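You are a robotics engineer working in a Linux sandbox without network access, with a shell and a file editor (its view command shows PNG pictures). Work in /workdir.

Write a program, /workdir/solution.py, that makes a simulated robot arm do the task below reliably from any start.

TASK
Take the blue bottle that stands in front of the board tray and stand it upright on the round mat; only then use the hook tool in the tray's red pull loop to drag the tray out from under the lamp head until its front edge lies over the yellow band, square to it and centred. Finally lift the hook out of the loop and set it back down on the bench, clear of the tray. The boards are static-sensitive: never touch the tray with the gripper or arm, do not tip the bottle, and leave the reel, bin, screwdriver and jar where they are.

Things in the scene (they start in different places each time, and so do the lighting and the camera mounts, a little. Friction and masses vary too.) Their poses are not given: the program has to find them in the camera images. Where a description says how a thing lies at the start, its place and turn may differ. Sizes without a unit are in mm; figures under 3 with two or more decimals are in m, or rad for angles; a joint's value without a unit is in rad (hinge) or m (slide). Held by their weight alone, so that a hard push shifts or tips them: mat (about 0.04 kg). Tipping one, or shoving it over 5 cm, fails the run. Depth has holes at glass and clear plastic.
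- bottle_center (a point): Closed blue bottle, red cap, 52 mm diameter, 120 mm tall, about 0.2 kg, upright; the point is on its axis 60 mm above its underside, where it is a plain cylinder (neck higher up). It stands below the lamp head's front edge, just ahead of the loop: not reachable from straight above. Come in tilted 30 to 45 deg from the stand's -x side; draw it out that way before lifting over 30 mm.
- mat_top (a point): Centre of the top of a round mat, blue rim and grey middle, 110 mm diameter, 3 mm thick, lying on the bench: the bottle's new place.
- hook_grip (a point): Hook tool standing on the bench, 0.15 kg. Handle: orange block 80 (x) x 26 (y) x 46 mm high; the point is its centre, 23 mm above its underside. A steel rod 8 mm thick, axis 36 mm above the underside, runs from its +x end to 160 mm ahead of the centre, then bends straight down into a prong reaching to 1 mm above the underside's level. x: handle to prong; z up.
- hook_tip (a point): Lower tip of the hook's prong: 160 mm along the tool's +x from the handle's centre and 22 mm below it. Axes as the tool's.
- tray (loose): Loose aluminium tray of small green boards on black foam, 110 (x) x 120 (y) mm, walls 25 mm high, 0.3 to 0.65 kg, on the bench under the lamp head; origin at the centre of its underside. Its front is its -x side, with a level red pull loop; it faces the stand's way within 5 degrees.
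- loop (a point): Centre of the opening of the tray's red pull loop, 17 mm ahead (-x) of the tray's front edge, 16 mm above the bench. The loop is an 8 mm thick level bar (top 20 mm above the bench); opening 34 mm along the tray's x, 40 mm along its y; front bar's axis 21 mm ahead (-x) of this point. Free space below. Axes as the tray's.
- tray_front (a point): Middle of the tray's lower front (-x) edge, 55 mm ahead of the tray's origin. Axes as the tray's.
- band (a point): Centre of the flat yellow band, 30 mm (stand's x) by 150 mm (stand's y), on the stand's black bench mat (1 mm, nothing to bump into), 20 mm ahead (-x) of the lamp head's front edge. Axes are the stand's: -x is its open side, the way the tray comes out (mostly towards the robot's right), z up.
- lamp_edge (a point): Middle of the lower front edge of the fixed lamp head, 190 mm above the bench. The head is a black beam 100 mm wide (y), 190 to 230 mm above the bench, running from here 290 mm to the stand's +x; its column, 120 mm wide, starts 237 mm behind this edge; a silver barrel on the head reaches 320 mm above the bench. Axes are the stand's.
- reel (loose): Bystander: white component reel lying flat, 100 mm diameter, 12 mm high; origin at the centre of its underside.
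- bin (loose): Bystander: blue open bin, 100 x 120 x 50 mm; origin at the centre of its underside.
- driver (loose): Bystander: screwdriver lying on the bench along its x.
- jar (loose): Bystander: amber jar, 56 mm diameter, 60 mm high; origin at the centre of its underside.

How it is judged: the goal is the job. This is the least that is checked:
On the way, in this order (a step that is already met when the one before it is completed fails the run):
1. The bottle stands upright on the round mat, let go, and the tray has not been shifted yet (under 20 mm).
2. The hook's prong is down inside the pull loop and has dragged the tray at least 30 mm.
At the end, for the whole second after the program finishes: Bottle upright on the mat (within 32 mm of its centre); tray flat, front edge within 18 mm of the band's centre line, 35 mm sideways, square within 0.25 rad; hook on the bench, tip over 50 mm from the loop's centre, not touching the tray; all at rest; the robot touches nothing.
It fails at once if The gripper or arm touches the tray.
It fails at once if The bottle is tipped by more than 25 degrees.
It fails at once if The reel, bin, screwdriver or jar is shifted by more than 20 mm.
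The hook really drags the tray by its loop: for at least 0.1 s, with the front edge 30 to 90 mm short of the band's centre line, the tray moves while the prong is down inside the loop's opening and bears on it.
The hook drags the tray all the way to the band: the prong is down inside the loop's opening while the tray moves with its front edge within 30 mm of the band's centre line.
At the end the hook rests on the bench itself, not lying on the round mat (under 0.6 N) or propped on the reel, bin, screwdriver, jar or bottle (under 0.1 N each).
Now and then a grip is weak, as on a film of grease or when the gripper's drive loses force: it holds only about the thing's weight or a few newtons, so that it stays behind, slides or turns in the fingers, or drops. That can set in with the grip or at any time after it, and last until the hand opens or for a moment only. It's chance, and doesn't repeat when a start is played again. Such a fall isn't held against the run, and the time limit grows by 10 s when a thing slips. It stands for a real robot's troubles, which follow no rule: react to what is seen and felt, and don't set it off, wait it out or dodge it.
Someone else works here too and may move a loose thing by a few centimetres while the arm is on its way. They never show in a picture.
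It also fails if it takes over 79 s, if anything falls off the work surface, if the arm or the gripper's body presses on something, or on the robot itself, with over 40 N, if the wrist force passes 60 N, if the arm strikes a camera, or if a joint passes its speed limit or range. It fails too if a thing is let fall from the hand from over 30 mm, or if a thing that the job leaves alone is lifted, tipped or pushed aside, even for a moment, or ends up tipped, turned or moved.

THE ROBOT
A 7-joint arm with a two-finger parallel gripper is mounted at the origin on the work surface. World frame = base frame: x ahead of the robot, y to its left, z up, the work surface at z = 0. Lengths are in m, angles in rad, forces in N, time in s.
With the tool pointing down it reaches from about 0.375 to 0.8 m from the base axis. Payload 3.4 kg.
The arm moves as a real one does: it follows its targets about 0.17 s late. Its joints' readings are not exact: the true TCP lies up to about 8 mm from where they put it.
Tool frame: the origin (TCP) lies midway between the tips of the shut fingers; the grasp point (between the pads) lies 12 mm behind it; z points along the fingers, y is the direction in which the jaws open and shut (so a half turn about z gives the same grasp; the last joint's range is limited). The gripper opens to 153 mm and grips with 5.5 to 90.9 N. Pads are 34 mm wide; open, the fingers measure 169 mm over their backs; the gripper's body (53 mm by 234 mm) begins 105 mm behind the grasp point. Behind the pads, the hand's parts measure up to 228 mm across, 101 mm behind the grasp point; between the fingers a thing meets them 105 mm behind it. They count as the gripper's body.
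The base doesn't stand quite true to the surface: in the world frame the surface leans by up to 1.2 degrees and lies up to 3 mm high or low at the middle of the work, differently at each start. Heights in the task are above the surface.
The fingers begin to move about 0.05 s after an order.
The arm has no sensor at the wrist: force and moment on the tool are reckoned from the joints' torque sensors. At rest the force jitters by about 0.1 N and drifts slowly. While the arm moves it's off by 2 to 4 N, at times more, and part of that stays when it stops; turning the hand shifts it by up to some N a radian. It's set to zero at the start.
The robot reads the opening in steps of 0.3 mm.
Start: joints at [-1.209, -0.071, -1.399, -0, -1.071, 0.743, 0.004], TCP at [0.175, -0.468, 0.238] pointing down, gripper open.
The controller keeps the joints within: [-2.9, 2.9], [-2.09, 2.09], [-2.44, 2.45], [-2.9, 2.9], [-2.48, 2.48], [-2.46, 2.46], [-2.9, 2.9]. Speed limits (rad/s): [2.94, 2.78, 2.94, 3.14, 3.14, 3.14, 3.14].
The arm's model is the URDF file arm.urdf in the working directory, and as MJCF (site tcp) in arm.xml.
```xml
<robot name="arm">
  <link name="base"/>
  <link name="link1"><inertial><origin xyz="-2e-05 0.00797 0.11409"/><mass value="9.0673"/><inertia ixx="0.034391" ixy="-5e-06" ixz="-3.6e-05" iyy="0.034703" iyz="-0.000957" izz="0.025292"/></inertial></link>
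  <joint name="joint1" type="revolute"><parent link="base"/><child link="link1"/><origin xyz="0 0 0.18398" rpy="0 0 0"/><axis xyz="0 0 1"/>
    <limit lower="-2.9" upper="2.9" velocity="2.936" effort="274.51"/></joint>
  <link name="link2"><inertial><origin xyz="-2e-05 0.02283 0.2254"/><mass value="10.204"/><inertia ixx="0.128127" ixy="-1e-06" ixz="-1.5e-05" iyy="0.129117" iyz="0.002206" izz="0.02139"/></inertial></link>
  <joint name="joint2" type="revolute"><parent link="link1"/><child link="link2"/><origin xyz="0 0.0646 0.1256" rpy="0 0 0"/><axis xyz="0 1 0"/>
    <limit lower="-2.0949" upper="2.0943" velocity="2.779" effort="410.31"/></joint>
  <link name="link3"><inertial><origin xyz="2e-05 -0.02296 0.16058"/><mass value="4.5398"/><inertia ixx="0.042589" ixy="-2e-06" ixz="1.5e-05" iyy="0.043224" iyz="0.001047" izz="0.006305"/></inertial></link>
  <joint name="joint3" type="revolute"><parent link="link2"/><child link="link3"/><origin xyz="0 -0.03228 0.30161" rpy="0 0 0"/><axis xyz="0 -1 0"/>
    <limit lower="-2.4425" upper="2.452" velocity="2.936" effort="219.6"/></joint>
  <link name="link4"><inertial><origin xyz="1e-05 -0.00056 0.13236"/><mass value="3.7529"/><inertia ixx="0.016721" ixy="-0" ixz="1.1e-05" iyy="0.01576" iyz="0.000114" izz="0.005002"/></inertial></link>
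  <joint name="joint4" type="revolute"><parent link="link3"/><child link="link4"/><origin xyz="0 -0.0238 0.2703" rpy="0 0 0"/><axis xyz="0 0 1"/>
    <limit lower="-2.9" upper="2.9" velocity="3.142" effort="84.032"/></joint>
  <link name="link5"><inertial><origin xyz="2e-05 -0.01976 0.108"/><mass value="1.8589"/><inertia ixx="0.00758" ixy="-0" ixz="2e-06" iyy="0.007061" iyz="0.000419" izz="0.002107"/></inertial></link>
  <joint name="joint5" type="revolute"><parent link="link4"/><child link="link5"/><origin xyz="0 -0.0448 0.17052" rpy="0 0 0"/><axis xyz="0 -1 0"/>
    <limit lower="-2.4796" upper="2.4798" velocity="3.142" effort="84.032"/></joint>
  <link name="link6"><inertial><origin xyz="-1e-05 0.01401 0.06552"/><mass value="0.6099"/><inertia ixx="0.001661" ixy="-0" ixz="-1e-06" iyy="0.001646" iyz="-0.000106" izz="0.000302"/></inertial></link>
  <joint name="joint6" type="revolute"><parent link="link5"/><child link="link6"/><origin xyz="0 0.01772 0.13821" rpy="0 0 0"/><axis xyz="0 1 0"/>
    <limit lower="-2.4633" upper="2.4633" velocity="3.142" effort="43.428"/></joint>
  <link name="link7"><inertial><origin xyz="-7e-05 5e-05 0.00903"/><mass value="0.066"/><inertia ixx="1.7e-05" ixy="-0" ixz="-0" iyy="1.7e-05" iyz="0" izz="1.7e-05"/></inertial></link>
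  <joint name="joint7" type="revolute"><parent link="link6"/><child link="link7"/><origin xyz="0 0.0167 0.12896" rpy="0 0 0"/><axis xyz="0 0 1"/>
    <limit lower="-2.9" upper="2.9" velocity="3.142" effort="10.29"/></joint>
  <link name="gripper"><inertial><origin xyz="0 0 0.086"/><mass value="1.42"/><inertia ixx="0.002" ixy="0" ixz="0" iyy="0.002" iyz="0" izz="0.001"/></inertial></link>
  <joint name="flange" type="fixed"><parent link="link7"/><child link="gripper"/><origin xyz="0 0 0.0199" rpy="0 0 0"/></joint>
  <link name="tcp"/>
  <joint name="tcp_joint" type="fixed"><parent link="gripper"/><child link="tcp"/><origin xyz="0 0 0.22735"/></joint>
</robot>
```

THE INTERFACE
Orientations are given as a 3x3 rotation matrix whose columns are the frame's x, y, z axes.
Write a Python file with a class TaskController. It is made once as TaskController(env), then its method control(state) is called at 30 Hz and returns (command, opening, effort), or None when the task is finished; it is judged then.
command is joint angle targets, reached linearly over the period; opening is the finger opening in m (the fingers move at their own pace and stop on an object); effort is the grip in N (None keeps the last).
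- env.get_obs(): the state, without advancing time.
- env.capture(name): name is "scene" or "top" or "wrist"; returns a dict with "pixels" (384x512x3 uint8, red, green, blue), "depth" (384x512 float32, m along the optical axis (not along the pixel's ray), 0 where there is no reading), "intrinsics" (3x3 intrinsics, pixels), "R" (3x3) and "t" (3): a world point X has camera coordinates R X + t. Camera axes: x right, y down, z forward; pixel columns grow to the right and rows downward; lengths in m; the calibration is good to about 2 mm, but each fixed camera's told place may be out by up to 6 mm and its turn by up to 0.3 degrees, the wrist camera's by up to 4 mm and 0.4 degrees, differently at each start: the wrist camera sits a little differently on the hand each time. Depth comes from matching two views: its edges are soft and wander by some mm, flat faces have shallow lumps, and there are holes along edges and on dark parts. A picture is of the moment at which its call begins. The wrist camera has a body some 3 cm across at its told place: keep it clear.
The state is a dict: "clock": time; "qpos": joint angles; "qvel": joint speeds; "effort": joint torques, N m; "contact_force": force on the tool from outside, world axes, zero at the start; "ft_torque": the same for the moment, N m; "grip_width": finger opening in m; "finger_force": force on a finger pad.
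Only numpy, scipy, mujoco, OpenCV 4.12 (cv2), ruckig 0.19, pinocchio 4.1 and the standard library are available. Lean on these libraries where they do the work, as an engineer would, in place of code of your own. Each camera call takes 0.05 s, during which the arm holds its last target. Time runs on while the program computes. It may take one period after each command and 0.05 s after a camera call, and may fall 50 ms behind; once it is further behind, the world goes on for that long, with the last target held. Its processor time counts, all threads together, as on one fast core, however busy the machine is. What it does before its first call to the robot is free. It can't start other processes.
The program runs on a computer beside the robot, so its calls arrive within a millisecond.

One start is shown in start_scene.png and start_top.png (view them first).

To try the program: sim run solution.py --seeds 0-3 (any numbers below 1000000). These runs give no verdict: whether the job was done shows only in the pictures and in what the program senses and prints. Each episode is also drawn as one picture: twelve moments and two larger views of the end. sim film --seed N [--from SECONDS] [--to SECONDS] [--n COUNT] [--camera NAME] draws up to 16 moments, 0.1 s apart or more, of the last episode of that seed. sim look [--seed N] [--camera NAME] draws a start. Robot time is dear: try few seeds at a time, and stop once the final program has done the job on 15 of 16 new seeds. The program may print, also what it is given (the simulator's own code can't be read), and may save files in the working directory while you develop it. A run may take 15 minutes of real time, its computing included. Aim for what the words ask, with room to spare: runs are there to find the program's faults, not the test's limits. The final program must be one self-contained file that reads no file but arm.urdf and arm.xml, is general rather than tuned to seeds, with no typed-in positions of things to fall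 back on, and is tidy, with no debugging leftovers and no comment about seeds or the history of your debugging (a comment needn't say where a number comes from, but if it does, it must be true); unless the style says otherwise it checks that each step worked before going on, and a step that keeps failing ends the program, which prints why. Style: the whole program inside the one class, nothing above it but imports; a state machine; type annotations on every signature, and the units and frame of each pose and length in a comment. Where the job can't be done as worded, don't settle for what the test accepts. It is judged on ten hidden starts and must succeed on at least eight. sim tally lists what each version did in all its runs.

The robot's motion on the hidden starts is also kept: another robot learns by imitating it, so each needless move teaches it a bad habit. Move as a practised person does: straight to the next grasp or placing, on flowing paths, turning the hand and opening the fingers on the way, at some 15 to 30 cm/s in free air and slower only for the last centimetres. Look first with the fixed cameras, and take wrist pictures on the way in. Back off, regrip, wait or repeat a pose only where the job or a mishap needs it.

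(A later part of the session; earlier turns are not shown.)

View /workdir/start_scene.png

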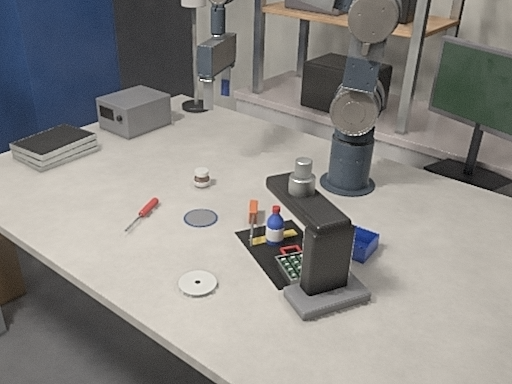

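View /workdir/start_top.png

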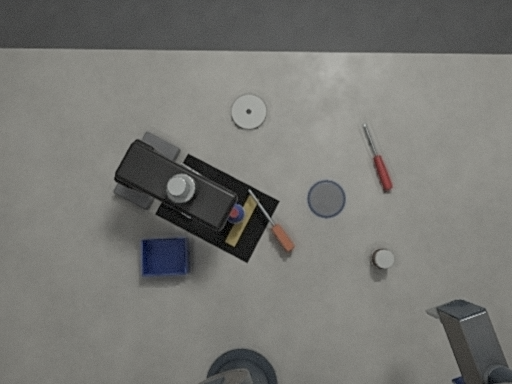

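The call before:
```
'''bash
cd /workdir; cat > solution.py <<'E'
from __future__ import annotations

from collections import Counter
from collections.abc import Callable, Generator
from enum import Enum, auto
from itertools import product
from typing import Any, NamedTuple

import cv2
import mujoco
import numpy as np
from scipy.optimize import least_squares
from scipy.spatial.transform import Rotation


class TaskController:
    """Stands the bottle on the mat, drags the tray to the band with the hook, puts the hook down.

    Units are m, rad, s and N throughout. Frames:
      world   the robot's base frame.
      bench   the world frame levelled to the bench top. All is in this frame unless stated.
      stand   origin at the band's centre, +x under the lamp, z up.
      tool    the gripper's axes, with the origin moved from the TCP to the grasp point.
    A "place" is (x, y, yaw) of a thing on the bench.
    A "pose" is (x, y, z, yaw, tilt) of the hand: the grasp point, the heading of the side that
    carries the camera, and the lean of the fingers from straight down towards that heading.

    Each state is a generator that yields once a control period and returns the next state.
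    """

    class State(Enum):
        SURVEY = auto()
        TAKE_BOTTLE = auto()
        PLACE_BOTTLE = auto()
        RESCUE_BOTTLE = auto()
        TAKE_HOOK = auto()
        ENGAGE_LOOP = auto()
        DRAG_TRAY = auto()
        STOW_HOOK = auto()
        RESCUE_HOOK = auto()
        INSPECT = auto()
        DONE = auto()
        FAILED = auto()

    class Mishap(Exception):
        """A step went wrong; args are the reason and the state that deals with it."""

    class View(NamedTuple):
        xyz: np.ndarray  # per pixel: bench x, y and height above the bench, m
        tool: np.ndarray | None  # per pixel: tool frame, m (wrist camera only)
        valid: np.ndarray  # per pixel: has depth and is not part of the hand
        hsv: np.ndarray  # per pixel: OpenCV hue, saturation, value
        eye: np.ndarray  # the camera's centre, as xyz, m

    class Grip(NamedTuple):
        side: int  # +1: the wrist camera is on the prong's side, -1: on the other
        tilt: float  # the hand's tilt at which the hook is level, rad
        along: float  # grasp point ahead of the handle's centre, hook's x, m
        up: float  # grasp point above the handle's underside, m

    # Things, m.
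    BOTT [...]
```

                                 (self._bottle_pose(out, self.BOTTLE_LIFT), 0.16),
                                 (self._bottle_pose(out, lift), 0.16),
                                 (self._bottle_pose(self.mat, lift), self.CARRY)],
                                watch, settle=False)
        planned = self.mat
        track_mat()
        yield from self._follow([(self._bottle_pose(self.mat, lift), self.CARRY),
                                 (lambda: self._bottle_pose(self.mat, self.BOTTLE_LIFT), 0.16),
                                 (lambda: self._bottle_pose(self.mat, self.MAT_HEIGHT), self.GENTLE)],
                                watch, touch=True)
        self.bottle = self._hand()[:2]
        track_mat()
        self._require(self._apart(self.bottle, self.mat) < 0.016,
                      "the bottle is off the mat's middle", self.state)
        self.opening = self.BOTTLE_OPENING
        yield
        top = self._look("top")
        if (hook := self._find_hook(top)) is not None:
            self.hook = hook
            self._map_clutter(top)
        self.loop_from_scene = self._find_loop(self._look("scene"))
        if self.loop is None:
            self.loop = self.loop_from_scene
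        yield from self._open(self.BOTTLE_OPENING)
        self._require(self.loop is not None, "the loop is not seen", self.State.FAILED)
        return self.State.TAKE_HOOK

    def _rescue_bottle(self) -> Generator[None, None, State]:
        """Sets a slipping bottle down on the nearest free spot and finds it for a new grip."""
        hand = self._hand()
        self.cap = self._find_cap(self._look("wrist"))
        if self.cap is not None and self._holds(2 * self.BOTTLE_RADIUS):
            def watch() -> None:
                if (cap := self._find_cap(self._look("wrist"))) is not None:
                    self.cap = cap

            def standing() -> np.ndarray:
                above = (self._axes(hand) @ self.cap)[2]  # the cap over the grasp point, m
                on_mat = self._apart(spot, self.mat) < self.MAT_RADIUS + self.BOTTLE_RADIUS / 2
                return self._pose(spot, self.BOTTLE_HEIGHT - above + on_mat * self.MAT_HEIGHT,
                                  *hand[3:])

            way = np.linspace(hand[:2], self.mat, 40)
            heights = self._heights(self.BOTTLE_RADIUS + 0.004, "hook")
            spot = way[np.argmax(self._height_at(heights, way) == 0)]
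            yield from self._follow([(np.r_[spot, hand[2:]], self.CARRY), (standing, self.SLOW)],
                                    watch, touch=True)
        yield from self._open(self.BOTTLE_OPENING)
        yield from self._pause(0.2)
        for camera in ("wrist", "scene", "top"):
            if (seen := self._find_bottle(self._look(camera), self._hand()[:2], 0.2)) is not None:
                self.bottle = seen
                break
        else:
            raise self.Mishap("no upright bottle is to be seen", self.State.FAILED)
        hand = self._hand()
        if self._apart(hand, self.bottle) > 0.015:
            clear = self._backed(hand, max(0.16 - hand[2], 0) / np.cos(hand[4]))
            above = np.r_[clear[:2] + self.bottle - hand[:2], clear[2:]]
            yield from self._follow([(clear, self.CARRY), (above, self.CARRY)], settle=False)
        return self.State.TAKE_BOTTLE

    def _take_hook(self) -> Generator[None, None, State]:
        """Grips the handle from above, the way round that makes for the best carry."""
        def watch() -> None:
            if (seen := self._find_hook(self._look("wrist"))) is not None:
                moved, self.hook = self._apart(seen, self.hook), seen
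                self._require(moved < 0.010 or len(self.route) > 2, "the hook moved", self.state)

        hand = self.trail[-1].copy()
        at_bottle = self._apart(hand, self.bottle) < self.BOTTLE_RADIUS
        start, lift = self._backed(hand, 0.09 * at_bottle), 0.075
        way = np.linspace(start[:2], self.hook[:2], 20)[3:]
        if np.linalg.norm(way - self.bottle, axis=1).min() < 0.075:
            start, lift = self._backed(hand, 0.135 * at_bottle), 0.125
        at_hook = self._apart(hand, self.hook) < 0.04 and hand[2] < 0.1
        if self.grip is None or not at_hook:
            self.grip = self._choose_grip(start)
        self.force = self.HOOK_FORCE
        yield from self._follow([(start, self.CARRY)], settle=False)
        legs = [(lambda: self._hook_pose(self.hook, lift), self.FAST),
                (lambda: self._hook_pose(self.hook, 0.035), 0.16),
                (lambda: self._hook_pose(self.hook, 0.0), self.SLOW)]
        astride = at_hook and abs(self._into(self.hook, hand[:2])[1]) < 0.006
        if not astride:
            yield from self._follow(legs[:1], settle=False)
        self.opening = self._hook_opening(self.hook)
        yield from self._follow(legs[2:] if astride else legs, watch)
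        yield from self._close(2 * self.HANDLE_HALF[1], self.State.RESCUE_HOOK)
        seen = self.grip_at_grasp = self._find_grip(self._look("wrist"))
        self._require(seen is not None, "no hook in the hand", self.State.RESCUE_HOOK)
        stood_level = abs(seen.tilt - self.grip.tilt) < 0.05
        self.grip = self.grip._replace(along=seen.along) if stood_level else seen
        self.hook = self._held_hook(self._hand(), self.grip)
        return self.State.STOW_HOOK if self.tray_home else self.State.ENGAGE_LOOP

    def _engage_loop(self) -> Generator[None, None, State]:
        """Carries the prong over the loop and lowers it in."""
        def target() -> np.ndarray:
            return self._hook_at(self.loop[:2], self.band[2])

        if self._prong_in_loop() and self._hand()[2] < self.grip.up + 0.015:
            return self.State.DRAG_TRAY
        yield from self._follow(self._carry_legs(target()), self._watch_hook, settle=False)
        self._track_loop_from_scene()
        yield from self._follow([(lambda: self._hook_pose(target(), self.HOOK_LIFT), 0.16),
                                 (lambda: self._hook_pose(target(), self.DRAG_LIFT), self.GENTLE)],
                                self._watch_hook, settle=False)
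        return self.State.DRAG_TRAY

    def _drag_tray(self) -> Generator[None, None, State]:
        """Pulls the loop on to the stand's centre line, then along it, so the tray trails square."""
        def prong_at(x: float, y: float) -> np.ndarray:
            place = self._hook_at(self._from(self.band, (x, y)), self.band[2])
            return self._hook_pose(place, self.DRAG_LIFT)

        prong = self._into(self.band, self._prong(self.trail[-1]))  # stand frame
        aside = self._into(self.band, self.loop[:2])[1]  # the loop off the centre line
        end = np.array([self.ROD_RADIUS - 2 * self.LOOP_AHEAD, prong[1] - aside])
        middle = (0.4 * prong[0] + 0.6 * end[0], end[1] - 0.2 * aside)
        yield from self._follow([(lambda: prong_at(*middle), self.SLOW),
                                 (lambda: prong_at(*end), self.SLOW)], self._watch_hook)
        self._locate_loop()
        self._require(self._prong_in_loop(), "the prong is not in the loop", self.State.ENGAGE_LOOP)
        if (short := self._tray_error()[0]) > 0.008:
            yield from self._follow([(prong_at(end[0] - short, end[1]), self.GENTLE)],
                                    self._watch_hook)
            self._locate_loop()
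        self.tray_home = self._tray_on_band()
        self._require(self.tray_home, "the tray is not on the band", self.state)
        return self.State.STOW_HOOK

    def _stow_hook(self) -> Generator[None, None, State]:
        """Lifts the prong out and stands the hook on the nearest free piece of bench."""
        spot = self._free_spot(margin=0.03)
        legs = self._carry_legs(spot)
        if self._prong_in_loop():  # ease off the bar while rising, so as not to lift the tray
            legs[0][0][:2] += 0.005 * self._heading(self.band[2])
        legs += [(lambda: self._hook_pose(spot, 0.02), 0.16),
                 (lambda: self._hook_pose(spot, 0.0), self.GENTLE)]
        yield from self._follow(legs, self._watch_hook, touch=True)
        self.hook = spot
        yield from self._open(self._hook_opening(spot))
        return self.State.INSPECT

    def _rescue_hook(self) -> Generator[None, None, State]:
        """Sets a slipping hook down, or finds a dropped one, for a new grip."""
        self.hook = self._held_hook(self._hand(), self.grip)
        if self._holds(2 * self.HANDLE_HALF[1]):
            hand = self._hand()
            if hand[2] > self.grip.up + 0.02:
                self.hook = self._free_spot(margin=0.01)
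            down = self._hook_pose(self.hook, 0.0)
            yield from self._follow([(np.r_[down[:2], hand[2], down[3:]], 0.16),
                                     (down, self.GENTLE)], touch=True)
        yield from self._open(self._hook_opening(self.hook))
        above = self._hook_pose(self.hook, 0.06)
        aloof = self._pose(self._from(self.band, (-0.40, 0.05)), 0.22, above[3], 0.0)
        for pose in (above, np.r_[above[:2], aloof[2], above[3:]], aloof):
            yield from self._follow([(pose, self.CARRY)])
            for camera in ("wrist", "top"):
                if (hook := self._find_hook(self._look(camera))) is not None:
                    self.hook, self.grip = hook, None
                    self._locate_loop()
                    return self.State.TAKE_HOOK
        raise self.Mishap("no standing hook is to be seen", self.State.FAILED)

    def _inspect(self) -> Generator[None, None, State]:
        """Lifts the hand clear and checks the whole job."""
        yield from self._follow([(self._hook_pose(self.hook, 0.07), self.CARRY)])
        hook = self._find_hook(self._look("wrist"))
        self._require(hook is not None, "the hook is not standing", self.State.RESCUE_HOOK)
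        self.hook = hook
        self._locate_loop()
        self.tray_home = self._tray_on_band()
        self._require(self.tray_home, "the tray has left the band", self.State.TAKE_HOOK)
        gap = self._apart(self._from(hook, (self.PRONG_AHEAD, 0)), self.loop)
        self._require(gap > 0.055, "the hook is too near the loop", self.State.TAKE_HOOK)
        for camera in ("scene", "top"):
            if (bottle := self._find_bottle(self._look(camera), self.mat)) is not None:
                break
        self._require(bottle is not None and self._apart(bottle, self.mat) < 0.028,
                      "the bottle is not seen on the mat", self.State.FAILED)
        x, y, yaw = self._tray_error()
        print(f"Done: bottle {1e3 * self._apart(bottle, self.mat):.0f} mm from the mat's centre, "
              f"tray front ({1e3 * x:.0f}, {1e3 * y:.0f}) mm and {yaw:.2f} rad from the band, "
              f"prong {1e3 * gap:.0f} mm from the loop.")
        return self.State.DONE

    # ---------------------------------------------------------------- checks

    def _holds(self, width: float) -> bool:
        return abs(self.obs["grip_width"] - width) < 0.006

    def _watch_hook(self) -> None:
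        seen, first = self._find_grip(self._look("wrist")), self.grip_at_grasp
        self._require(seen is not None and self._holds(2 * self.HANDLE_HALF[1])
                      and abs(seen.tilt - first.tilt) < 0.05
                      and np.hypot(seen.along - first.along, seen.up - first.up) < 0.005,
                      "the hook slipped", self.State.RESCUE_HOOK)

    def _prong_in_loop(self) -> bool:
        offset = self._into(self.loop, self._prong(self._hand()))  # tray's axes
        return bool(np.all(np.abs(offset) < self.LOOP_BARS))

    def _tray_error(self) -> np.ndarray:
        """Place of the tray's front edge in the stand frame."""
        front = self._into(self.band, self._from(self.loop, (self.LOOP_AHEAD, 0)))
        return np.r_[front, self._wrap(self.loop[2] - self.band[2])]

    def _tray_on_band(self) -> bool:
        return bool(np.all(np.abs(self._tray_error()) < (0.012, 0.022, 0.2)))

    # ---------------------------------------------------------------- geometry

    @staticmethod
    def _wrap(angle: Any) -> Any:
        return (angle + np.pi) % (2 * np.pi) - np.pi

    @staticmethod
    def _heading(yaw: Any) -> np.ndarray:
        return np.stack([np.cos(yaw), np.sin(yaw)], -1)

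    @staticmethod
    def _apart(a: np.ndarray, b: np.ndarray) -> float:
        """Level distance between two points, places or poses, m."""
        return float(np.hypot(a[0] - b[0], a[1] - b[1]))

    @staticmethod
    def _from(place: np.ndarray, xy: Any) -> np.ndarray:
        """Points given in a place's own axes, in its parent frame."""
        c, s = np.cos(place[2]), np.sin(place[2])
        return np.asarray(xy) @ np.array([[c, s], [-s, c]]) + place[:2]

    @staticmethod
    def _into(place: np.ndarray, xy: np.ndarray) -> np.ndarray:
        """Points given in a place's parent frame, in its own axes."""
        c, s = np.cos(place[2]), np.sin(place[2])
        return (xy - place[:2]) @ np.array([[c, -s], [s, c]])

    @staticmethod
    def _box_distance(points: np.ndarray, half: np.ndarray) -> np.ndarray:
        """Signed distance from a box that is centred on the points' origin, m."""
        beyond = np.abs(points) - half
        return np.linalg.norm(np.maximum(beyond, 0), axis=-1) + np.minimum(beyond.max(-1), 0)

    @staticmethod
    def _axes(pose: np.ndarray) -> np.ndarray:
        """The tool's axes, as columns, of one pose or of an array of them."""
        c, s = np.cos(pose[..., 3]), np.sin(pose[..., 3])
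        ct, st = np.cos(pose[..., 4]), np.sin(pose[..., 4])
        rows = [-ct * c, -s, st * c, -ct * s, c, st * s, -st, 0 * c, -ct]
        return np.stack(rows, -1).reshape(*pose.shape[:-1], 3, 3)

    def _pose(self, xy: np.ndarray, height: float, yaw: float, tilt: float) -> np.ndarray:
        """Pose at a height above the bench, with the yaw wound to suit the last joint's range."""
        bearing = np.arctan2(xy[1], xy[0])
        return np.array([xy[0], xy[1], height + self.floor @ (xy[0], xy[1], 1),
                         bearing + self._wrap(yaw - bearing), tilt])

    def _backed(self, pose: np.ndarray, distance: float) -> np.ndarray:
        """A pose drawn back along the fingers."""
        return np.r_[pose[:3] - distance * self._axes(pose)[:, 2], pose[3:]]

    def _bottle_pose(self, xy: np.ndarray, lift: float) -> np.ndarray:
        """Pose that holds the bottle upright with its underside at the given height."""
        return self._pose(xy, self.BOTTLE_GRASP_HEIGHT + lift, self.band[2], self.BOTTLE_TILT)

    def _hook_pose(self, place: np.ndarray, lift: float, grip: Grip | None = None) -> np.ndarray:
        """Pose that holds the hook level over a place with its underside at the given height."""
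        grip = grip or self.grip
        return self._pose(self._from(place, (grip.along, 0)), grip.up + lift,
                          place[2] + np.pi * (grip.side < 0), grip.tilt)

    def _held_hook(self, pose: np.ndarray, grip: Grip) -> np.ndarray:
        """Place of the held hook for one pose or an array of them."""
        yaw = pose[..., 3] - np.pi * (grip.side < 0)
        return np.concatenate([pose[..., :2] - grip.along * self._heading(yaw), yaw[..., None]], -1)

    def _hook_at(self, prong: np.ndarray, yaw: float) -> np.ndarray:
        """Place of the hook that has its prong at a given x, y."""
        return np.r_[prong - self.PRONG_AHEAD * self._heading(yaw), yaw]

    def _prong(self, pose: np.ndarray) -> np.ndarray:
        return self._from(self._held_hook(pose, self.grip), (self.PRONG_AHEAD, 0))

    # ---------------------------------------------------------------- planning

    def _cells(self, xy: np.ndarray) -> np.ndarray:
        cells = np.rint((xy - self.MAP_CORNER) / self.MAP_CELL).astype(np.int32)
        return np.clip(cells, 0, np.array(self.MAP_SHAPE, np.int32) - 1)

    def _height_at(self, heights: np.ndarray, xy: np.ndarray) -> np.ndarray:
        cells = self._cells(xy)
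        return heights[cells[..., 0], cells[..., 1]]

    def _heights(self, margin: float, *things: str) -> np.ndarray:
        """Height map of the bystanders, the robot's base and the named things, grown by a margin."""
        def box(place: np.ndarray, back: float, front: float, half: float) -> np.ndarray:
            return self._from(place, [(back, -half), (front, -half), (front, half), (back, half)])

        circle = self._heading(np.linspace(0, 2 * np.pi, 16, endpoint=False))
        shapes = [(0.13 * circle, 0.5)]  # outline, height
        if "hook" in things:
            shapes += [(box(self.hook, -0.04, 0.04, 0.013), 0.046),
                       (box(self.hook, 0.04, 0.164, self.ROD_RADIUS), 0.040)]
        if "bottle" in things:
            shapes += [(self.bottle + self.BOTTLE_RADIUS * circle, self.BOTTLE_HEIGHT + 0.003),
                       (self.mat + self.MAT_RADIUS * circle, self.MAT_HEIGHT)]
        if "tray" in things:
            shapes += [(box(self.loop, -0.025, 0.017, 0.028), 0.020),
                       (box(self.loop, 0.017, 0.127, 0.060), 0.025)]
        heights = self.clutter.copy()
        for outline, height in shapes:
            corners = self._cells(outline)[:, ::-1].copy()
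            heights = np.maximum(heights, cv2.fillConvexPoly(np.zeros_like(heights), corners, height))
        size = 2 * round(margin / self.MAP_CELL) + 1
        return cv2.dilate(heights, cv2.getStructuringElement(cv2.MORPH_ELLIPSE, (size, size)))

    def _under_hook(self, heights: np.ndarray, places: np.ndarray) -> np.ndarray:
        """The tallest thing under the hook and the fingers, for each of an array of places."""
        outline = np.array([(x, 0) for x in np.linspace(0.06, 0.164, 6)]  # hook's axes
                           + list(product((-0.04, 0.04), (-0.013, 0.013)))
                           + list(product((-0.012, 0.022), (-0.021, 0.021))))
        yaw = places[..., 2:3]
        xy = (places[..., None, :2] + outline[:, :1] * self._heading(yaw)
              + outline[:, 1:] * self._heading(yaw + np.pi / 2))
        return self._height_at(heights, xy).max(-1)

    def _crowding(self, poses: np.ndarray) -> np.ndarray:
        """By how much the hand's body or camera lacks room from the lamp and the bottle, m."""
        axes = self._axes(poses)
        centre, half = self.BODY_BOX
        hull = centre + half * np.array(list(product((-1, 1), np.linspace(-1, 1, 5), (-0.4, 0.3, 1))))
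        points = np.vstack([hull, self.wrist_eye]) @ axes.swapaxes(-1, -2) + poses[..., None, :3]
        points[..., :2] = self._into(self.band, points[..., :2])  # stand frame
        lamp = np.minimum(*(self._box_distance(points - c, h) for c, h in self.LAMP_BOXES))
        lamp[..., -1] -= self.CAMERA_RADIUS
        rim = self.bottle + self.CAP_RADIUS * self._heading(np.arange(6) * np.pi / 3)
        top = self.BOTTLE_HEIGHT + self.MAT_HEIGHT + self.floor @ (*self.bottle, 1)
        rim = (np.c_[rim, np.full(6, top)] - poses[..., None, :3]) @ axes  # tool frame
        bottle = self._box_distance(rim - centre, half).min(-1)
        return np.maximum(0.025 - lamp.min(-1), 0) + np.maximum(0.015 - bottle, 0)

    def _duration(self, step: np.ndarray, speed: float) -> np.ndarray:
        """Time that a change of pose takes, s."""
        return np.maximum(np.linalg.norm(step[..., :3], axis=-1) / speed,
                          np.linalg.norm(step[..., 3:], axis=-1) / self.TURN_SPEED)

    def _plan_carry(self, start: np.ndarray, place: np.ndarray, grip: Grip) -> tuple[float, np.ndarray]:
        """Quickest low, level way for the held hook: its cost in s and its start, via and end poses."""
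        end = self._hook_pose(place, 0.0, grip)
        start = np.r_[start[:2], end[2], start[3], end[4]]
        bends = [(0, 0)] + [r * self._heading(a * np.pi / 4) for r in (0.05, 0.11) for a in range(8)]
        vias = np.array([(start + end) / 2 + (*bend, 0, early * (end[3] - start[3]), 0)
                         for bend in bends for early in (0, 0.25, -0.25)])
        ways = np.concatenate([np.linspace(start, vias, 12, axis=1),
                               np.linspace(vias, end, 12, axis=1)], axis=1)
        places = self._held_hook(ways, grip)
        near = self._under_hook(self._heights(0.010, "bottle"), places)
        wide = self._under_hook(self._heights(0.030, "bottle"), places[:, 4:-4])
        lift = np.maximum(np.maximum(near.max(1), wide.max(1)) + self.OVERHEAD, self.HOOK_LIFT)
        ways[..., 2] += lift[:, None]
        steps = np.diff(ways, axis=1)
        cost = (self._duration(steps, self.CARRY).sum(1) + 25 * lift
                + 2 * np.linalg.norm(steps[..., :2], axis=-1).sum(1))
        best, best_cost = 0, np.inf
        for k in np.argsort(cost, kind="stable"):
            if cost[k] < best_cost - 1e-6:
                total = cost[k] + 400 * self._crowding(ways[k]).max()
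                best, best_cost = (k, total) if total < best_cost else (best, best_cost)
        return float(best_cost), ways[best, [0, 12, -1]]

    def _carry_legs(self, place: np.ndarray) -> list[tuple[Any, float]]:
        _, (start, via, end) = self._plan_carry(self.trail[-1], place, self.grip)
        return [(start, 0.13), (via, self.CARRY), (end, self.CARRY)]

    def _choose_grip(self, start: np.ndarray) -> Grip:
        """The reachable grip on the hook with the quickest roomy way to it, to the loop and back."""
        engaged = self._hook_at(self.loop[:2], self.band[2])
        pulled = self._hook_at(self._from(self.band, (-2 * self.LOOP_AHEAD, 0)), self.band[2])
        costs = {}
        for side, tilt in ((1, 0.22), (1, 0.35), (-1, 0.0), (-1, -0.15)):
            grip = self.Grip(side, tilt, 0.005, self.HOOK_GRASP_HEIGHT)
            grasp, above = (self._hook_pose(self.hook, lift, grip) for lift in (0.0, 0.09))
            if not self._reachable(grasp):
                continue
            drag = (self._hook_pose(place, self.DRAG_LIFT, grip) for place in (engaged, pulled))
            poses = np.vstack([np.linspace(start, above, 10)[3:], np.linspace(above, grasp, 4),
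                               np.linspace(*drag, 8)])
            costs[grip] = (self._duration(above - start, self.FAST) + abs(tilt)
                           + 400 * self._crowding(poses).max()
                           + self._plan_carry(grasp, engaged, grip)[0])
        self._require(bool(costs), "the hook is out of reach", self.State.FAILED)
        return min(costs, key=costs.get)

    def _hook_opening(self, place: np.ndarray) -> float:
        """An opening round the handle that keeps the fingers' backs off its neighbours, m."""
        heights = self._heights(0.005, "bottle")
        for opening in (0.060, 0.052, 0.046):
            half = opening / 2 + self.FINGER_THICKNESS
            backs = product(self.grip.along + np.linspace(-0.025, 0.025, 7), (-half, half))
            if self._height_at(heights, self._from(place, list(backs))).max() < 0.012:
                return opening
        return 0.040

    def _free_spot(self, margin: float) -> np.ndarray:
        """The nearest place where the held hook stands on bare bench, a margin from everything."""
        hand = self.trail[-1]
        here = self._held_hook(hand, self.grip)
        grid = np.arange(-10, 11) * 0.015
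        moves = np.array(list(product(grid, grid, (0, -0.3, 0.3))))  # hook's axes
        places = np.c_[self._from(here, moves[:, :2]), here[2] + moves[:, 2]]
        prongs = places[:, :2] + self.PRONG_AHEAD * self._heading(places[:, 2])
        free = ((self._under_hook(self._heights(margin, "bottle", "tray"), places) == 0)
                & (np.linalg.norm(prongs - self.loop[:2], axis=1) > 0.045 + margin)
                & (np.linalg.norm(places[:, :2], axis=1) > 0.34))
        self._require(free.any(), "there is no free spot for the hook", self.State.FAILED)
        cost = np.linalg.norm(moves[free] * (1, 1.3, 0.3), axis=1)
        nearest = np.argsort(cost)[:40]
        poses = np.array([self._hook_pose(place, 0.0) for place in places[free][nearest]])
        cost = cost[nearest] + 20 * self._crowding(poses) + (np.abs(poses[:, 3] - hand[3]) > 1)
        return places[free][nearest[np.argmin(cost)]]

    # ---------------------------------------------------------------- motion

    def _tool_frame(self, joints: np.ndarray) -> tuple[np.ndarray, np.ndarray]:
        """Grasp point and tool axes for joint angles, in the world frame."""
        self.data.qpos[:] = joints
        mujoco.mj_kinematics(self.model, self.data)
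        axes = self.data.site_xmat[self.tcp].reshape(3, 3).copy()
        return self.data.site_xpos[self.tcp] - self.TCP_AHEAD * axes[:, 2], axes

    def _hand(self) -> np.ndarray:
        """The pose that the joints' readings give."""
        point, axes = self._tool_frame(self.obs["qpos"])
        point, axes = (point - self.bench_origin) @ self.bench_axes, self.bench_axes.T @ axes
        pose = self._pose(point, 0.0, np.arctan2(-axes[0, 1], axes[1, 1]),
                          np.arctan2(-axes[2, 0], -axes[2, 2]))
        return np.r_[point, pose[3:]]

    def _solve(self, pose: np.ndarray, joints: np.ndarray, rounds: int) -> tuple[np.ndarray, float]:
        """Joint angles for a pose, drawn towards the starting posture, and the error left."""
        goal = self.bench_axes @ pose[:3] + self.bench_origin  # world frame
        goal_axes = self.bench_axes @ self._axes(pose)
        low, high = self.model.jnt_range.T
        jacobian = np.zeros((6, 7))
        for _ in range(rounds):
            point, axes = self._tool_frame(joints)
            mujoco.mj_comPos(self.model, self.data)
            mujoco.mj_jac(self.model, self.data, jacobian[:3], jacobian[3:], point,
                          self.model.site_bodyid[self.tcp])
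            error = np.r_[goal - point, Rotation.from_matrix(goal_axes @ axes.T).as_rotvec()]
            pull = 0.01 * (self.posture - joints)
            step = pull + jacobian.T @ np.linalg.solve(jacobian @ jacobian.T + 1e-5 * np.eye(6),
                                                       error - jacobian @ pull)
            joints = np.clip(joints + step / max(1, np.abs(step).max() / 0.4), low + 0.03, high - 0.03)
        return joints, float(np.linalg.norm(error))

    def _reachable(self, pose: np.ndarray) -> bool:
        joints = self.joints
        for between in np.linspace(self.trail[-1], pose, 7)[1:]:
            joints, error = self._solve(between, joints, 4)
        return error < 0.003 and bool(np.all(np.abs(joints) < self.model.jnt_range[:, 1] - 0.12))

    def _advance(self) -> np.ndarray:
        """Moves one period along the route and returns the joint targets.

        A lead point runs along the legs at their speeds; averaging its trail rounds the corners
        and eases the starts and stops. Time lost to pictures is made up a little each period.
        """
        extra = min(self.owed, 1)
        self.owed -= extra
        for _ in range(2 + extra):
            lead, time = self.trail[-1], self.SUBSTEP
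            while self.route and time > 0:
                goal, speed = self.route[0]
                step = (goal() if callable(goal) else goal) - lead
                needed = self._duration(step, speed)
                if needed <= time:
                    self.route.pop(0)
                lead, time = lead + step * time / max(needed, time), time - needed
            self.trail = np.vstack([self.trail[1:], lead])
        self.joints, error = self._solve(self.weights @ self.trail, self.joints, 3)
        self._require(error < 0.02, "the way leads out of the arm's reach", self.State.FAILED)
        return self.joints

    def _halt(self) -> None:
        self.route, self.owed = [], 0
        self.trail = np.tile(self._hand(), (len(self.weights), 1))

    def _follow(self, legs: list[tuple[Any, float]], watch: Callable[[], None] | None = None,
                settle: bool = True, touch: bool = False) -> Generator[None, None, None]:
        """Follows legs, calling watch now and then.

        Without settle the next legs flow on from these. With touch, meeting the bench on the last
        leg ends the move.
        """
        self.route = list(legs)
        start_force = np.array(self.obs["contact_force"])  # world axes
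        end = np.inf  # s
        while self.route or (settle and self.obs["clock"] < end):
            push = self.obs["contact_force"] - start_force
            if touch and len(self.route) <= 1 and push[2] > 10.0:
                self._halt()
                return
            if np.linalg.norm(self.obs["contact_force"]) > max(self.FORCE_LIMIT,
                                                               np.linalg.norm(start_force) + 5):
                raise self.Mishap("the hand ran into something", self.State.FAILED)
            if watch and self.obs["clock"] >= self.next_look:
                self.next_look = self.obs["clock"] + self.LOOK_EVERY
                watch()
            if self.route:
                end = self.obs["clock"] + self.SMOOTHING + self.ARM_LAG
            yield

    def _pause(self, seconds: float) -> Generator[None, None, None]:
        end = self.obs["clock"] + seconds
        while self.obs["clock"] < end:
            yield

    def _close(self, width: float, remedy: State) -> Generator[None, None, None]:
        """Shuts the fingers until they stop, and checks that this is on a thing of that width."""
        self.opening = 0.0
        widths = []
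        while len(widths) < 6 or (np.ptp(widths[-3:]) > 0.0005 and len(widths) < 90):
            yield
            widths.append(self.obs["grip_width"])
        self._require(self._holds(width), "the fingers missed their hold", remedy)

    def _open(self, opening: float) -> Generator[None, None, None]:
        self.opening = opening
        end = self.obs["clock"] + 2.0
        while self.obs["grip_width"] < opening - 0.008:
            self._require(self.obs["clock"] < end, "the fingers do not open", self.State.FAILED)
            yield

    # ---------------------------------------------------------------- cameras

    @staticmethod
    def _cloud(shot: dict[str, Any], origin: np.ndarray, axes: np.ndarray) -> tuple[np.ndarray, np.ndarray]:
        """A picture's points and its camera's centre in a frame that is given in the world's."""
        depth, k = shot["depth"], shot["intrinsics"]
        right = ((np.arange(depth.shape[1]) - k[0, 2]) / k[0, 0]).astype(np.float32)
        down = ((np.arange(depth.shape[0]) - k[1, 2]) / k[1, 1]).astype(np.float32)
        eye = (-shot["R"].T @ shot["t"] - origin) @ axes
        points = cv2.merge([depth * right, depth * down[:, None], depth])  # camera frame
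        return cv2.transform(points, np.c_[axes.T @ shot["R"].T, eye]), eye

    @staticmethod
    def _fit_plane(points: np.ndarray) -> np.ndarray | None:
        """The bench among points, as p in z = p . (x, y, 1)."""
        points = points[np.abs(points[:, 2]) < 0.03].astype(float)
        if len(points) < 150:
            return None
        terms = np.c_[points[:, :2], np.ones(len(points))]
        plane = np.array([0, 0, np.median(points[:, 2])])
        for band in (0.012, 0.006, 0.004, 0.003):
            near = np.abs(points[:, 2] - terms @ plane) < band
            plane = np.linalg.lstsq(terms[near], points[near, 2], rcond=None)[0]
        return plane

    @staticmethod
    def _work_area(xyz: np.ndarray, valid: np.ndarray) -> np.ndarray:
        """A thinned list of the points that lie ahead of the arm and within its reach."""
        points = xyz[::5, ::5][valid[::5, ::5]]
        return points[(points[:, 0] > 0.15) & (np.hypot(points[:, 0], points[:, 1]) < 0.8)]

    def _level_bench(self, shot: dict[str, Any]) -> None:
        xyz, _ = self._cloud(shot, np.zeros(3), np.eye(3))  # world frame
        plane = self._fit_plane(self._work_area(xyz, shot["depth"] > 0))
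        self._require(plane is not None, "the bench is not seen", self.state)
        self.bench_axes = Rotation.from_rotvec([plane[1], -plane[0], 0]).as_matrix()
        self.bench_origin = np.array([0, 0, plane[2]])

    def _calibrate_wrist(self) -> None:
        """Corrects the wrist camera's told place by where it sees the open fingers."""
        shot = self.env.capture("wrist")
        points, self.wrist_eye = self._cloud(shot, *self._tool_frame(self.obs["qpos"]))
        x, y, z = points[shot["depth"] > 0].T  # tool frame
        pads = (z > -0.05) & (z < -0.012)
        faces = [pads & (np.abs(x) < 0.01) & (side * y > 0) for side in (1, -1)]
        if min(face.sum() for face in faces) > 50:
            shift = (-self.PAD_HALF_WIDTH - np.percentile(x[pads], 5),
                     -np.mean([np.median(y[face]) for face in faces]), 0)
            self.wrist_shift = np.clip(shift, -0.006, 0.006)

    def _look(self, camera: str) -> View:
        self.obs = self.env.get_obs()
        self.owed = 3
        return self._view(camera, self.env.capture(camera))

    def _view(self, camera: str, shot: dict[str, Any]) -> View:
        """Turns a picture into bench points, with heights taken from the bench that it shows."""
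        point, axes = self._tool_frame(self.obs["qpos"])
        valid, tool = shot["depth"] > 0, None
        if camera == "wrist":
            shift = axes @ self.wrist_shift  # world frame
            tool, _ = self._cloud(shot, point - shift, axes)
            valid &= tool[..., 2] > -0.095
            valid &= ~((np.abs(tool[..., 1]) > self.obs["grip_width"] / 2 - 0.002)
                       & (np.abs(tool[..., 0]) < 0.022) & (tool[..., 2] < 0.02))
        else:
            shift = np.r_[self.shift[camera], 0]
        xyz, eye = self._cloud(shot, self.bench_origin - shift, self.bench_axes)
        points = self._work_area(xyz, valid)
        if self.mat is not None:
            points = points[np.linalg.norm(points[:, :2] - self.mat, axis=1) > self.MAT_RADIUS]
        if camera == "wrist":
            points = points[np.linalg.norm(points[:, :2] - point[:2], axis=1) < 0.25]
        plane = self._fit_plane(points)
        if camera == "wrist":
            plane = self.floor = self.floor if plane is None else plane
        if plane is not None:
            xyz[..., 2] -= cv2.transform(xyz, np.array([[plane[0], plane[1], 0, plane[2]]]))
            eye[2] -= plane @ (eye[0], eye[1], 1)
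        return self.View(xyz, tool, valid, cv2.cvtColor(shot["pixels"], cv2.COLOR_RGB2HSV), eye)

    def _mask(self, view: View, colour: str, low: float, high: float) -> np.ndarray:
        """Pixels of a colour between two heights above the bench."""
        first, last, saturation = self.COLOURS[colour]
        mask = cv2.inRange(view.hsv, (max(first, 0), saturation, 35), (last, 255, 255))
        if first < 0:
            mask |= cv2.inRange(view.hsv, (180 + first, saturation, 35), (180, 255, 255))
        return (mask > 0) & view.valid & (view.xyz[..., 2] > low) & (view.xyz[..., 2] < high)

    @staticmethod
    def _blobs(mask: np.ndarray, least: int) -> list[np.ndarray]:
        """Masks of the largest patches that have at least so many pixels, largest first."""
        joined = cv2.morphologyEx(mask.astype(np.uint8), cv2.MORPH_CLOSE, np.ones((3, 3), np.uint8))
        _, labels, stats, _ = cv2.connectedComponentsWithStats(joined)
        areas = stats[1:, cv2.CC_STAT_AREA]
        return [(labels == k + 1) & mask for k in np.argsort(-areas)[:5] if areas[k] >= least]

    @staticmethod
    def _on_level(view: View, mask: np.ndarray, height: float) -> np.ndarray:
        """Bench x, y at which pixels' rays meet a level: sharper than their depth."""
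        rays = view.xyz[mask] - view.eye
        return view.eye[:2] + rays[:, :2] * (height - view.eye[2]) / rays[:, 2:]

    @staticmethod
    def _thinned(points: np.ndarray, count: int = 300) -> np.ndarray:
        return points[np.linspace(0, len(points) - 1, min(count, len(points))).astype(int)].astype(float)

    def _fit_rectangle(self, xy: np.ndarray) -> tuple[np.ndarray, np.ndarray]:
        """Place (x along the long side, either way round) and size of a filled rectangle."""
        _, (a, b), degrees = cv2.minAreaRect((1e3 * xy).astype(np.float32))
        frame = np.array([0, 0, np.radians(degrees) + (a < b) * np.pi / 2])
        low, high = np.percentile(self._into(frame, xy), (1, 99), axis=0)
        return np.r_[self._from(frame, (low + high) / 2), frame[2]], high - low

    def _fit_circle(self, xy: np.ndarray, guess: np.ndarray, radius: float) -> tuple[np.ndarray, np.ndarray]:
        """Centre of a circle of known radius, and those of the points that lie on it."""
        xy = self._thinned(xy)
        fit = least_squares(lambda centre: np.linalg.norm(xy - centre, axis=1) - radius,
                            guess.astype(float), loss="cauchy", f_scale=0.002, max_nfev=20)
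        return fit.x, xy[np.abs(fit.fun) < 0.005]

    # ---------------------------------------------------------------- finding things

    def _map_clutter(self, top: View) -> None:
        """Updates the bystanders' heights wherever the top camera sees the bench."""
        height = cv2.medianBlur(np.where(top.valid, top.xyz[..., 2], 0).astype(np.float32), 3)
        hidden = cv2.dilate((height > 0.1).astype(np.uint8), np.ones((9, 9), np.uint8)) > 0
        seen = top.valid & ~hidden & (height > -0.02)
        self.clutter[tuple(self._cells(top.xyz[seen][:, :2]).T)] = 0
        seen &= height > 0.009
        xy, height = top.xyz[seen][:, :2], height[seen]
        other = ((self._box_distance(self._into(self.hook, xy), self.HANDLE_HALF[:2]) > 0.010)
                 & (self._box_distance(self._into(self.hook, xy) - (0.1, 0), (0.064, 0.004)) > 0.014)
                 & (self._box_distance(self._into(self.band, xy) - (0.1, 0), (0.15, 0.09)) > 0)
                 & (np.linalg.norm(xy - self.mat, axis=1) > self.MAT_RADIUS + 0.005))
        np.maximum.at(self.clutter, tuple(self._cells(xy[other]).T), height[other])

    def _find_band(self, view: View) -> np.ndarray | None:
        """Place of the band, if both of its ends are in view."""
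        blobs = self._blobs(self._mask(view, "yellow", -0.012, 0.012), 30)
        if not blobs:
            return None
        band, size = self._fit_rectangle(self._on_level(view, np.any(blobs, axis=0), 0.001))
        if np.any(np.abs(size - (0.147, 0.029)) > (0.006 if view.tool is not None else 0.014)):
            return None
        if view.tool is not None:
            inward = self._heading(self.band[2])
        else:
            head = view.xyz[view.valid & (np.abs(view.xyz[..., 2] - 0.23) < 0.01)][:, :2] - band[:2]
            inward = head[np.linalg.norm(head, axis=1) < 0.2].sum(0)
        yaw = band[2] + np.pi / 2
        return np.r_[band[:2], self._wrap(yaw + np.pi * (self._heading(yaw) @ inward < 0))]

    def _track_band(self, wrist: View) -> None:
        """Ties the fixed cameras, and what they saw, to the hand by way of the band."""
        band = self._find_band(wrist)
        if band is not None and self._apart(band, self.band_from_top) < 0.03:
            change = band[:2] - self.band[:2]
            self.band, self.mat, self.hook = band, self.mat + change, self.hook + (*change, 0)
            self.shift = {camera: shift + change for camera, shift in self.shift.items()}

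    def _find_mat(self, view: View) -> np.ndarray | None:
        """Bench x, y of the round mat, from its blue rim."""
        radius = self.MAT_RADIUS - 0.003  # the middle of the rim
        tall = cv2.dilate(self._mask(view, "blue", 0.025, 0.2).astype(np.uint8), np.ones((9, 9), np.uint8))
        xy = self._on_level(view, self._mask(view, "blue", -0.01, 0.014) & (tall == 0)
                            & (view.hsv[..., 2] > 50), self.MAT_HEIGHT)
        marks = np.zeros(self.MAP_SHAPE, np.float32)
        marks[tuple(self._cells(xy).T)] = 1
        reach = np.hypot(*np.mgrid[-14:15, -14:15]) * self.MAP_CELL - radius
        ring = (np.abs(reach) < 0.005) - 0.7 * (np.abs(reach) > 0.012)
        _, score, _, (column, row) = cv2.minMaxLoc(cv2.filter2D(marks, -1, ring))
        if score < 18:
            return None
        guess = self.MAP_CORNER + self.MAP_CELL * np.array([row, column])
        near = np.abs(np.linalg.norm(xy - guess, axis=1) - radius) < 0.012
        return self._fit_circle(xy[near], guess, radius)[0] if near.sum() > 15 else None

    def _find_bottle(self, view: View, near: np.ndarray, within: float = 0.09) -> np.ndarray | None:
        """Bench x, y of the upright bottle: roughly from its shoulder, then from its wall."""
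        upper = view.xyz[self._mask(view, "blue", 0.070, 0.105) | self._mask(view, "red", 0.1, 0.13)]
        upper = upper[np.linalg.norm(upper[:, :2] - near, axis=1) < within]
        cap = upper[upper[:, 2] > self.BOTTLE_HEIGHT - 0.008]
        if len(upper) < 15 or (view.tool is not None and len(cap) < 60):
            return None
        guess = np.median((cap if len(cap) > 20 else upper)[:, :2], axis=0)
        wall = view.xyz[view.valid & (view.xyz[..., 2] > 0.03) & (view.xyz[..., 2] < 0.07)][:, :2]
        wall = wall[np.linalg.norm(wall - guess, axis=1) < self.BOTTLE_RADIUS + 0.012]
        if len(wall) < 100:
            return guess.astype(float)
        outward = (guess - view.eye[:2]) / np.linalg.norm(guess - view.eye[:2])
        centre, _ = self._fit_circle(wall, guess + 0.008 * outward, self.BOTTLE_RADIUS)
        return centre if self._apart(centre, guess) < self.BOTTLE_RADIUS else None

    def _find_cap(self, wrist: View) -> np.ndarray | None:
        """Centre of the held bottle's top, tool frame."""
        points = wrist.tool[self._mask(wrist, "red", 0.09, 0.3)]
        points = points[np.linalg.norm(points, axis=1) < 0.085]
        if len(points) < 200:
            return None
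        height = points @ self._axes(self._hand())[2]
        return points[height > np.percentile(height, 80) - 0.003].mean(0).astype(float)

    def _find_hook(self, view: View) -> np.ndarray | None:
        """Place of the standing hook, if the whole top of its handle is in view."""
        for blob in self._blobs(self._mask(view, "orange", 0.036, 0.065), 60):
            hook, size = self._fit_rectangle(view.xyz[blob][:, :2])
            if np.any(np.abs(size - (0.078, 0.025)) > (0.005 if view.tool is not None else 0.011)):
                continue
            level = view.valid & (view.xyz[..., 2] > 0.024) & (view.xyz[..., 2] < 0.06)
            xy = self._into(hook, view.xyz[level][:, :2])  # handle's axes
            rods = [xy[(np.abs(way * xy[:, 0] - 0.108) < 0.056) & (np.abs(xy[:, 1]) < 0.018)]
                    for way in (1, -1)]
            lengths = [0.008 * len(np.unique(rod[:, 0] // 0.008)) for rod in rods]
            rod = rods[int(np.argmax(lengths))]
            if max(lengths) > 0.085:
                hook[2] += np.arctan(np.median(rod[:, 1] / rod[:, 0])) + np.pi * np.argmax(lengths)
                return hook
            if self.hook is not None:
                hook[2] += np.pi * (np.cos(hook[2] - self.hook[2]) < 0)
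                return hook
        return None

    def _find_grip(self, wrist: View) -> Grip | None:
        """How the handle sits in the fingers, from its top and its near end."""
        points = wrist.tool[self._mask(wrist, "orange", 0.004, 0.4)]
        points = points[(np.abs(points[:, 1]) < 0.008) & (np.linalg.norm(points, axis=1) < 0.09)]
        if len(points) < 200:
            return None
        side, tilt, along, up = self.grip
        half = self.HANDLE_HALF[::2]
        # Side view about the grasp point: towards the prong, up.
        profile = (self._thinned(points) @ self._axes(np.array([0, 0, 0, 0, tilt])).T)[:, ::2] * (side, 1)
        fit = least_squares(lambda place: self._box_distance(self._into(place, profile), half),
                            (-along, half[1] - up, 0), loss="soft_l1", f_scale=0.001,
                            x_scale=(1, 1, 25), max_nfev=15)
        if np.median(np.abs(fit.fun)) > 0.002:
            return None
        along, up = self._into(fit.x, np.zeros(2))
        return self.Grip(side, tilt - side * fit.x[2], along, up + half[1])

    def _find_loop(self, view: View, whole: bool = False) -> np.ndarray | None:
        """Place of the loop, from its front bar and one side bar, or both if it must be whole."""
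        def off_bars(xy: np.ndarray) -> np.ndarray:
            x, y = xy[..., 0] + front, np.abs(xy[..., 1]) - side  # from the nearer front corner
            return np.minimum(np.hypot(x, np.maximum(y, 0)),
                              np.hypot(x - np.clip(x, 0, front + self.LOOP_AHEAD), y))

        front, side = self.LOOP_BARS
        xy = self._on_level(view, self._mask(view, "red", 0.003, 0.03), self.LOOP_SEEN_AT)
        xy = self._into(self.band, xy)  # stand frame
        xy = xy[(np.abs(xy[:, 0] - 0.05) < 0.13) & (np.abs(xy[:, 1]) < 0.09)]
        if len(xy) < 20:
            return None
        xy = self._thinned(xy, 200)
        grid = np.median(xy, axis=0) + np.mgrid[-7:8, -7:8].reshape(2, -1).T * 0.004
        guess = grid[np.argmin(np.minimum(off_bars(xy - grid[:, None]), 0.008).sum(1))]
        fit = least_squares(lambda place: np.r_[off_bars(self._into(place, xy)), 0.02 * place[2]],
                            (*guess, 0), loss="soft_l1", f_scale=0.004, x_scale=(1, 1, 40), max_nfev=15)
        x, y = self._into(fit.x, xy[fit.fun[:-1] < 0.007]).T
        shares = [np.sum((x > -0.012) & (way * y > 0)) / len(xy) for way in (1, -1)]
        if (len(x) < 0.75 * len(xy) or np.sum(np.abs(y) < 0.015) < 0.1 * len(xy)
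                or (min(shares) if whole else max(shares)) < 0.14):
            return None
        return np.r_[self._from(self.band, fit.x[:2]), self.band[2] + fit.x[2]]

    def _track_loop_from_scene(self) -> bool:
        """Follows any move of the loop that the scene camera shows; False if it is hidden."""
        seen, last = self._find_loop(self._look("scene")), self.loop_from_scene
        if seen is None:
            return False
        if self._apart(seen, self.loop) > 0.008 and (last is None or self._apart(seen, last) > 0.008):
            self.loop = seen
        self.loop_from_scene = seen
        return True

    def _locate_loop(self) -> None:
        """Finds the loop from above, or from the side while the lamp or the arm hides it."""
        if (loop := self._find_loop(self._look("top"), whole=True)) is not None:
            self.loop = loop
        else:
            self._track_loop_from_scene()
E
cat > off.py <<'E'
import pickle,numpy as np,time,sys,glob
np.set_printoptions(precision=3,suppress=True,linewidth=200)
from solution import TaskController as T
class Env:
    def __init__(s,d): s.d=d
    def get_obs(s): return s.d['state']
    def capture(s,n): return s.d[n]
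def boot(f):
    d=pickle.load(open(f,'rb'));c=T(Env(d));c.control(d['state']);return c
if __name__=='__main__':
  for i in range(8):
    t=time.process_time();c=boot(f'data/s{i}.pkl');t=time.process_time()-t
    c.loop=c._find_loop(c._look('scene'))
    print(i,'%.2f'%t,'band',c.band,'bottle',c._into(c.band,c.bottle),'mat',c._into(c.band,c.mat),'hook',c.hook,'loop',None if c.loop is None else c._into(c.band,c.loop[:2]),c.shift['scene'],c.wrist_shift)
    if c.loop is None: c.loop=np.r_[c._from(c.band,(.09,0)),c.band[2]]
    c.bottle=c.mat;st=c._backed(c._bottle_pose(c.mat,0),.09)
    t=time.process_time();g=c._choose_grip(st);t=time.process_time()-t
    print('   ',g,'%.3f'%t,*c._plan_carry(c._hook_pose(c.hook,0,g),c._hook_at(c.loop[:2],c.band[2]),g)[1])
E
OMP_NUM_THREADS=1 OPENBLAS_NUM_THREADS=1 python3 off.py
```

```text
0 0.08 band [0.534 0.076 1.06 ] bottle [0.019 0.022] mat [-0.164 -0.218] hook [ 0.487 -0.204  1.987] loop [0.106 0.004] [ 0.01 -0.  ] [-0.002  0.001  0.   ]
    Grip(side=1, tilt=0.35, along=0.005, up=0.033) 0.026 [ 0.485 -0.199  0.07   1.987  0.35 ] [ 0.496 -0.082  0.07   1.523  0.35 ] [0.507 0.035 0.07  1.06  0.35 ]
1 0.07 band [0.559 0.051 1.37 ] bottle [ 0.02  -0.018] mat [-0.211 -0.128] hook [ 0.446 -0.307  1.9  ] loop [ 0.097 -0.001] [-0.005  0.009] [-0.001 -0.003  0.   ]
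    Grip(side=-1, tilt=0.0, along=0.005, up=0.033) 0.023 [ 0.445 -0.302  0.07  -1.242  0.   ] [ 0.497 -0.154  0.07  -1.507  0.   ] [ 0.549 -0.006  0.07  -1.772  0.   ]
2 0.07 band [ 0.492 -0.041  1.092] bottle [0.025 0.012] mat [-0.13  -0.186] hook [ 0.393 -0.259  0.408] loop None [ 0.246 -0.471] [-0.002  0.     0.   ]
    Grip(side=1, tilt=0.22, along=0.005, up=0.033) 0.023 [ 0.397 -0.257  0.07   0.408  0.22 ] [ 0.43  -0.178  0.07   0.75   0.22 ] [ 0.462 -0.098  0.07   1.092  0.22 ]
3 0.07 band [0.589 0.086 1.279] bottle [ 0.034 -0.007] mat [-0.159 -0.162] hook [ 0.516 -0.07   4.102] loop [0.094 0.002] [-0.003 -0.005] [ 0.001 -0.     0.   ]
    Grip(side=-1, tilt=0.0, along=0.005, up=0.033) 0.027 [ 0.513 -0.074  0.07   0.961  0.   ] [ 0.541 -0.023  0.07  -1.157  0.   ] [ 0.569  0.028  0.07  -1.862  0.   ]
4 0.08 band [ 0.55  -0.011  1.072] bottle [ 0.033 -0.002] mat [-0.148 -0.16 ] hook [ 0.424 -0.049  6.187] loop None [ 0.231 -0.433] [ 0.002 -0.     0.   ]
    Grip(side=1, tilt=0.22, along=0.005, up=0.033) 0.018 [ 0.429 -0.049  0.07  -0.096  0.22 ] [ 0.474 -0.059  0.07   0.488  0.22 ] [ 0.519 -0.068  0.07   1.072  0.22 ]
5 0.08 band [ 0.518 -0.027  1.152] bottle [0.016 0.008] mat [-0.161 -0.155] hook [ 0.448 -0.13   4.666] loop None [-0.007  0.002] [0.004 0.    0.   ]
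    Grip(side=-1, tilt=0.0, along=0.005, up=0.033) 0.035 [ 0.448 -0.135  0.07   1.524  0.   ] [ 0.434 -0.146  0.07  -1.111  0.   ] [ 0.491 -0.087  0.07  -1.99   0.   ]
0.0 s, SURVEY: the round mat is not seen -> SURVEY
0.0 s, SURVEY: the round mat is not seen -> SURVEY
0.0 s, SURVEY: the round mat is not seen -> SURVEY
0.0 s, SURVEY: the round mat is not seen -> SURVEY
0.0 s, SURVEY: the round mat is not seen; this step keeps failing -> FAILED
Traceback (most recent call last):
  File "/workdir/off.py", line 14, in <module>
    print(i,'%.2f'%t,'band',c.band,'bottle',c._into(c.band,c.bottle),'mat',c._into(c.band,c.mat),'hook',c.hook,'loop',None if c.loop is None else c._into(c.band,c.loop[:2]),c.shift['scene'],c.wrist_shift)
                                            ~~~~~~~^^^^^^^^^^^^^^^^^
  File "/workdir/solution.py", line 479, in _into
    return (xy - place[:2]) @ np.array([[c, -s], [s, c]])
            ~~~^~~~~~~~~~~
TypeError: unsupported operand type(s) for -: 'NoneType' and 'float'
```

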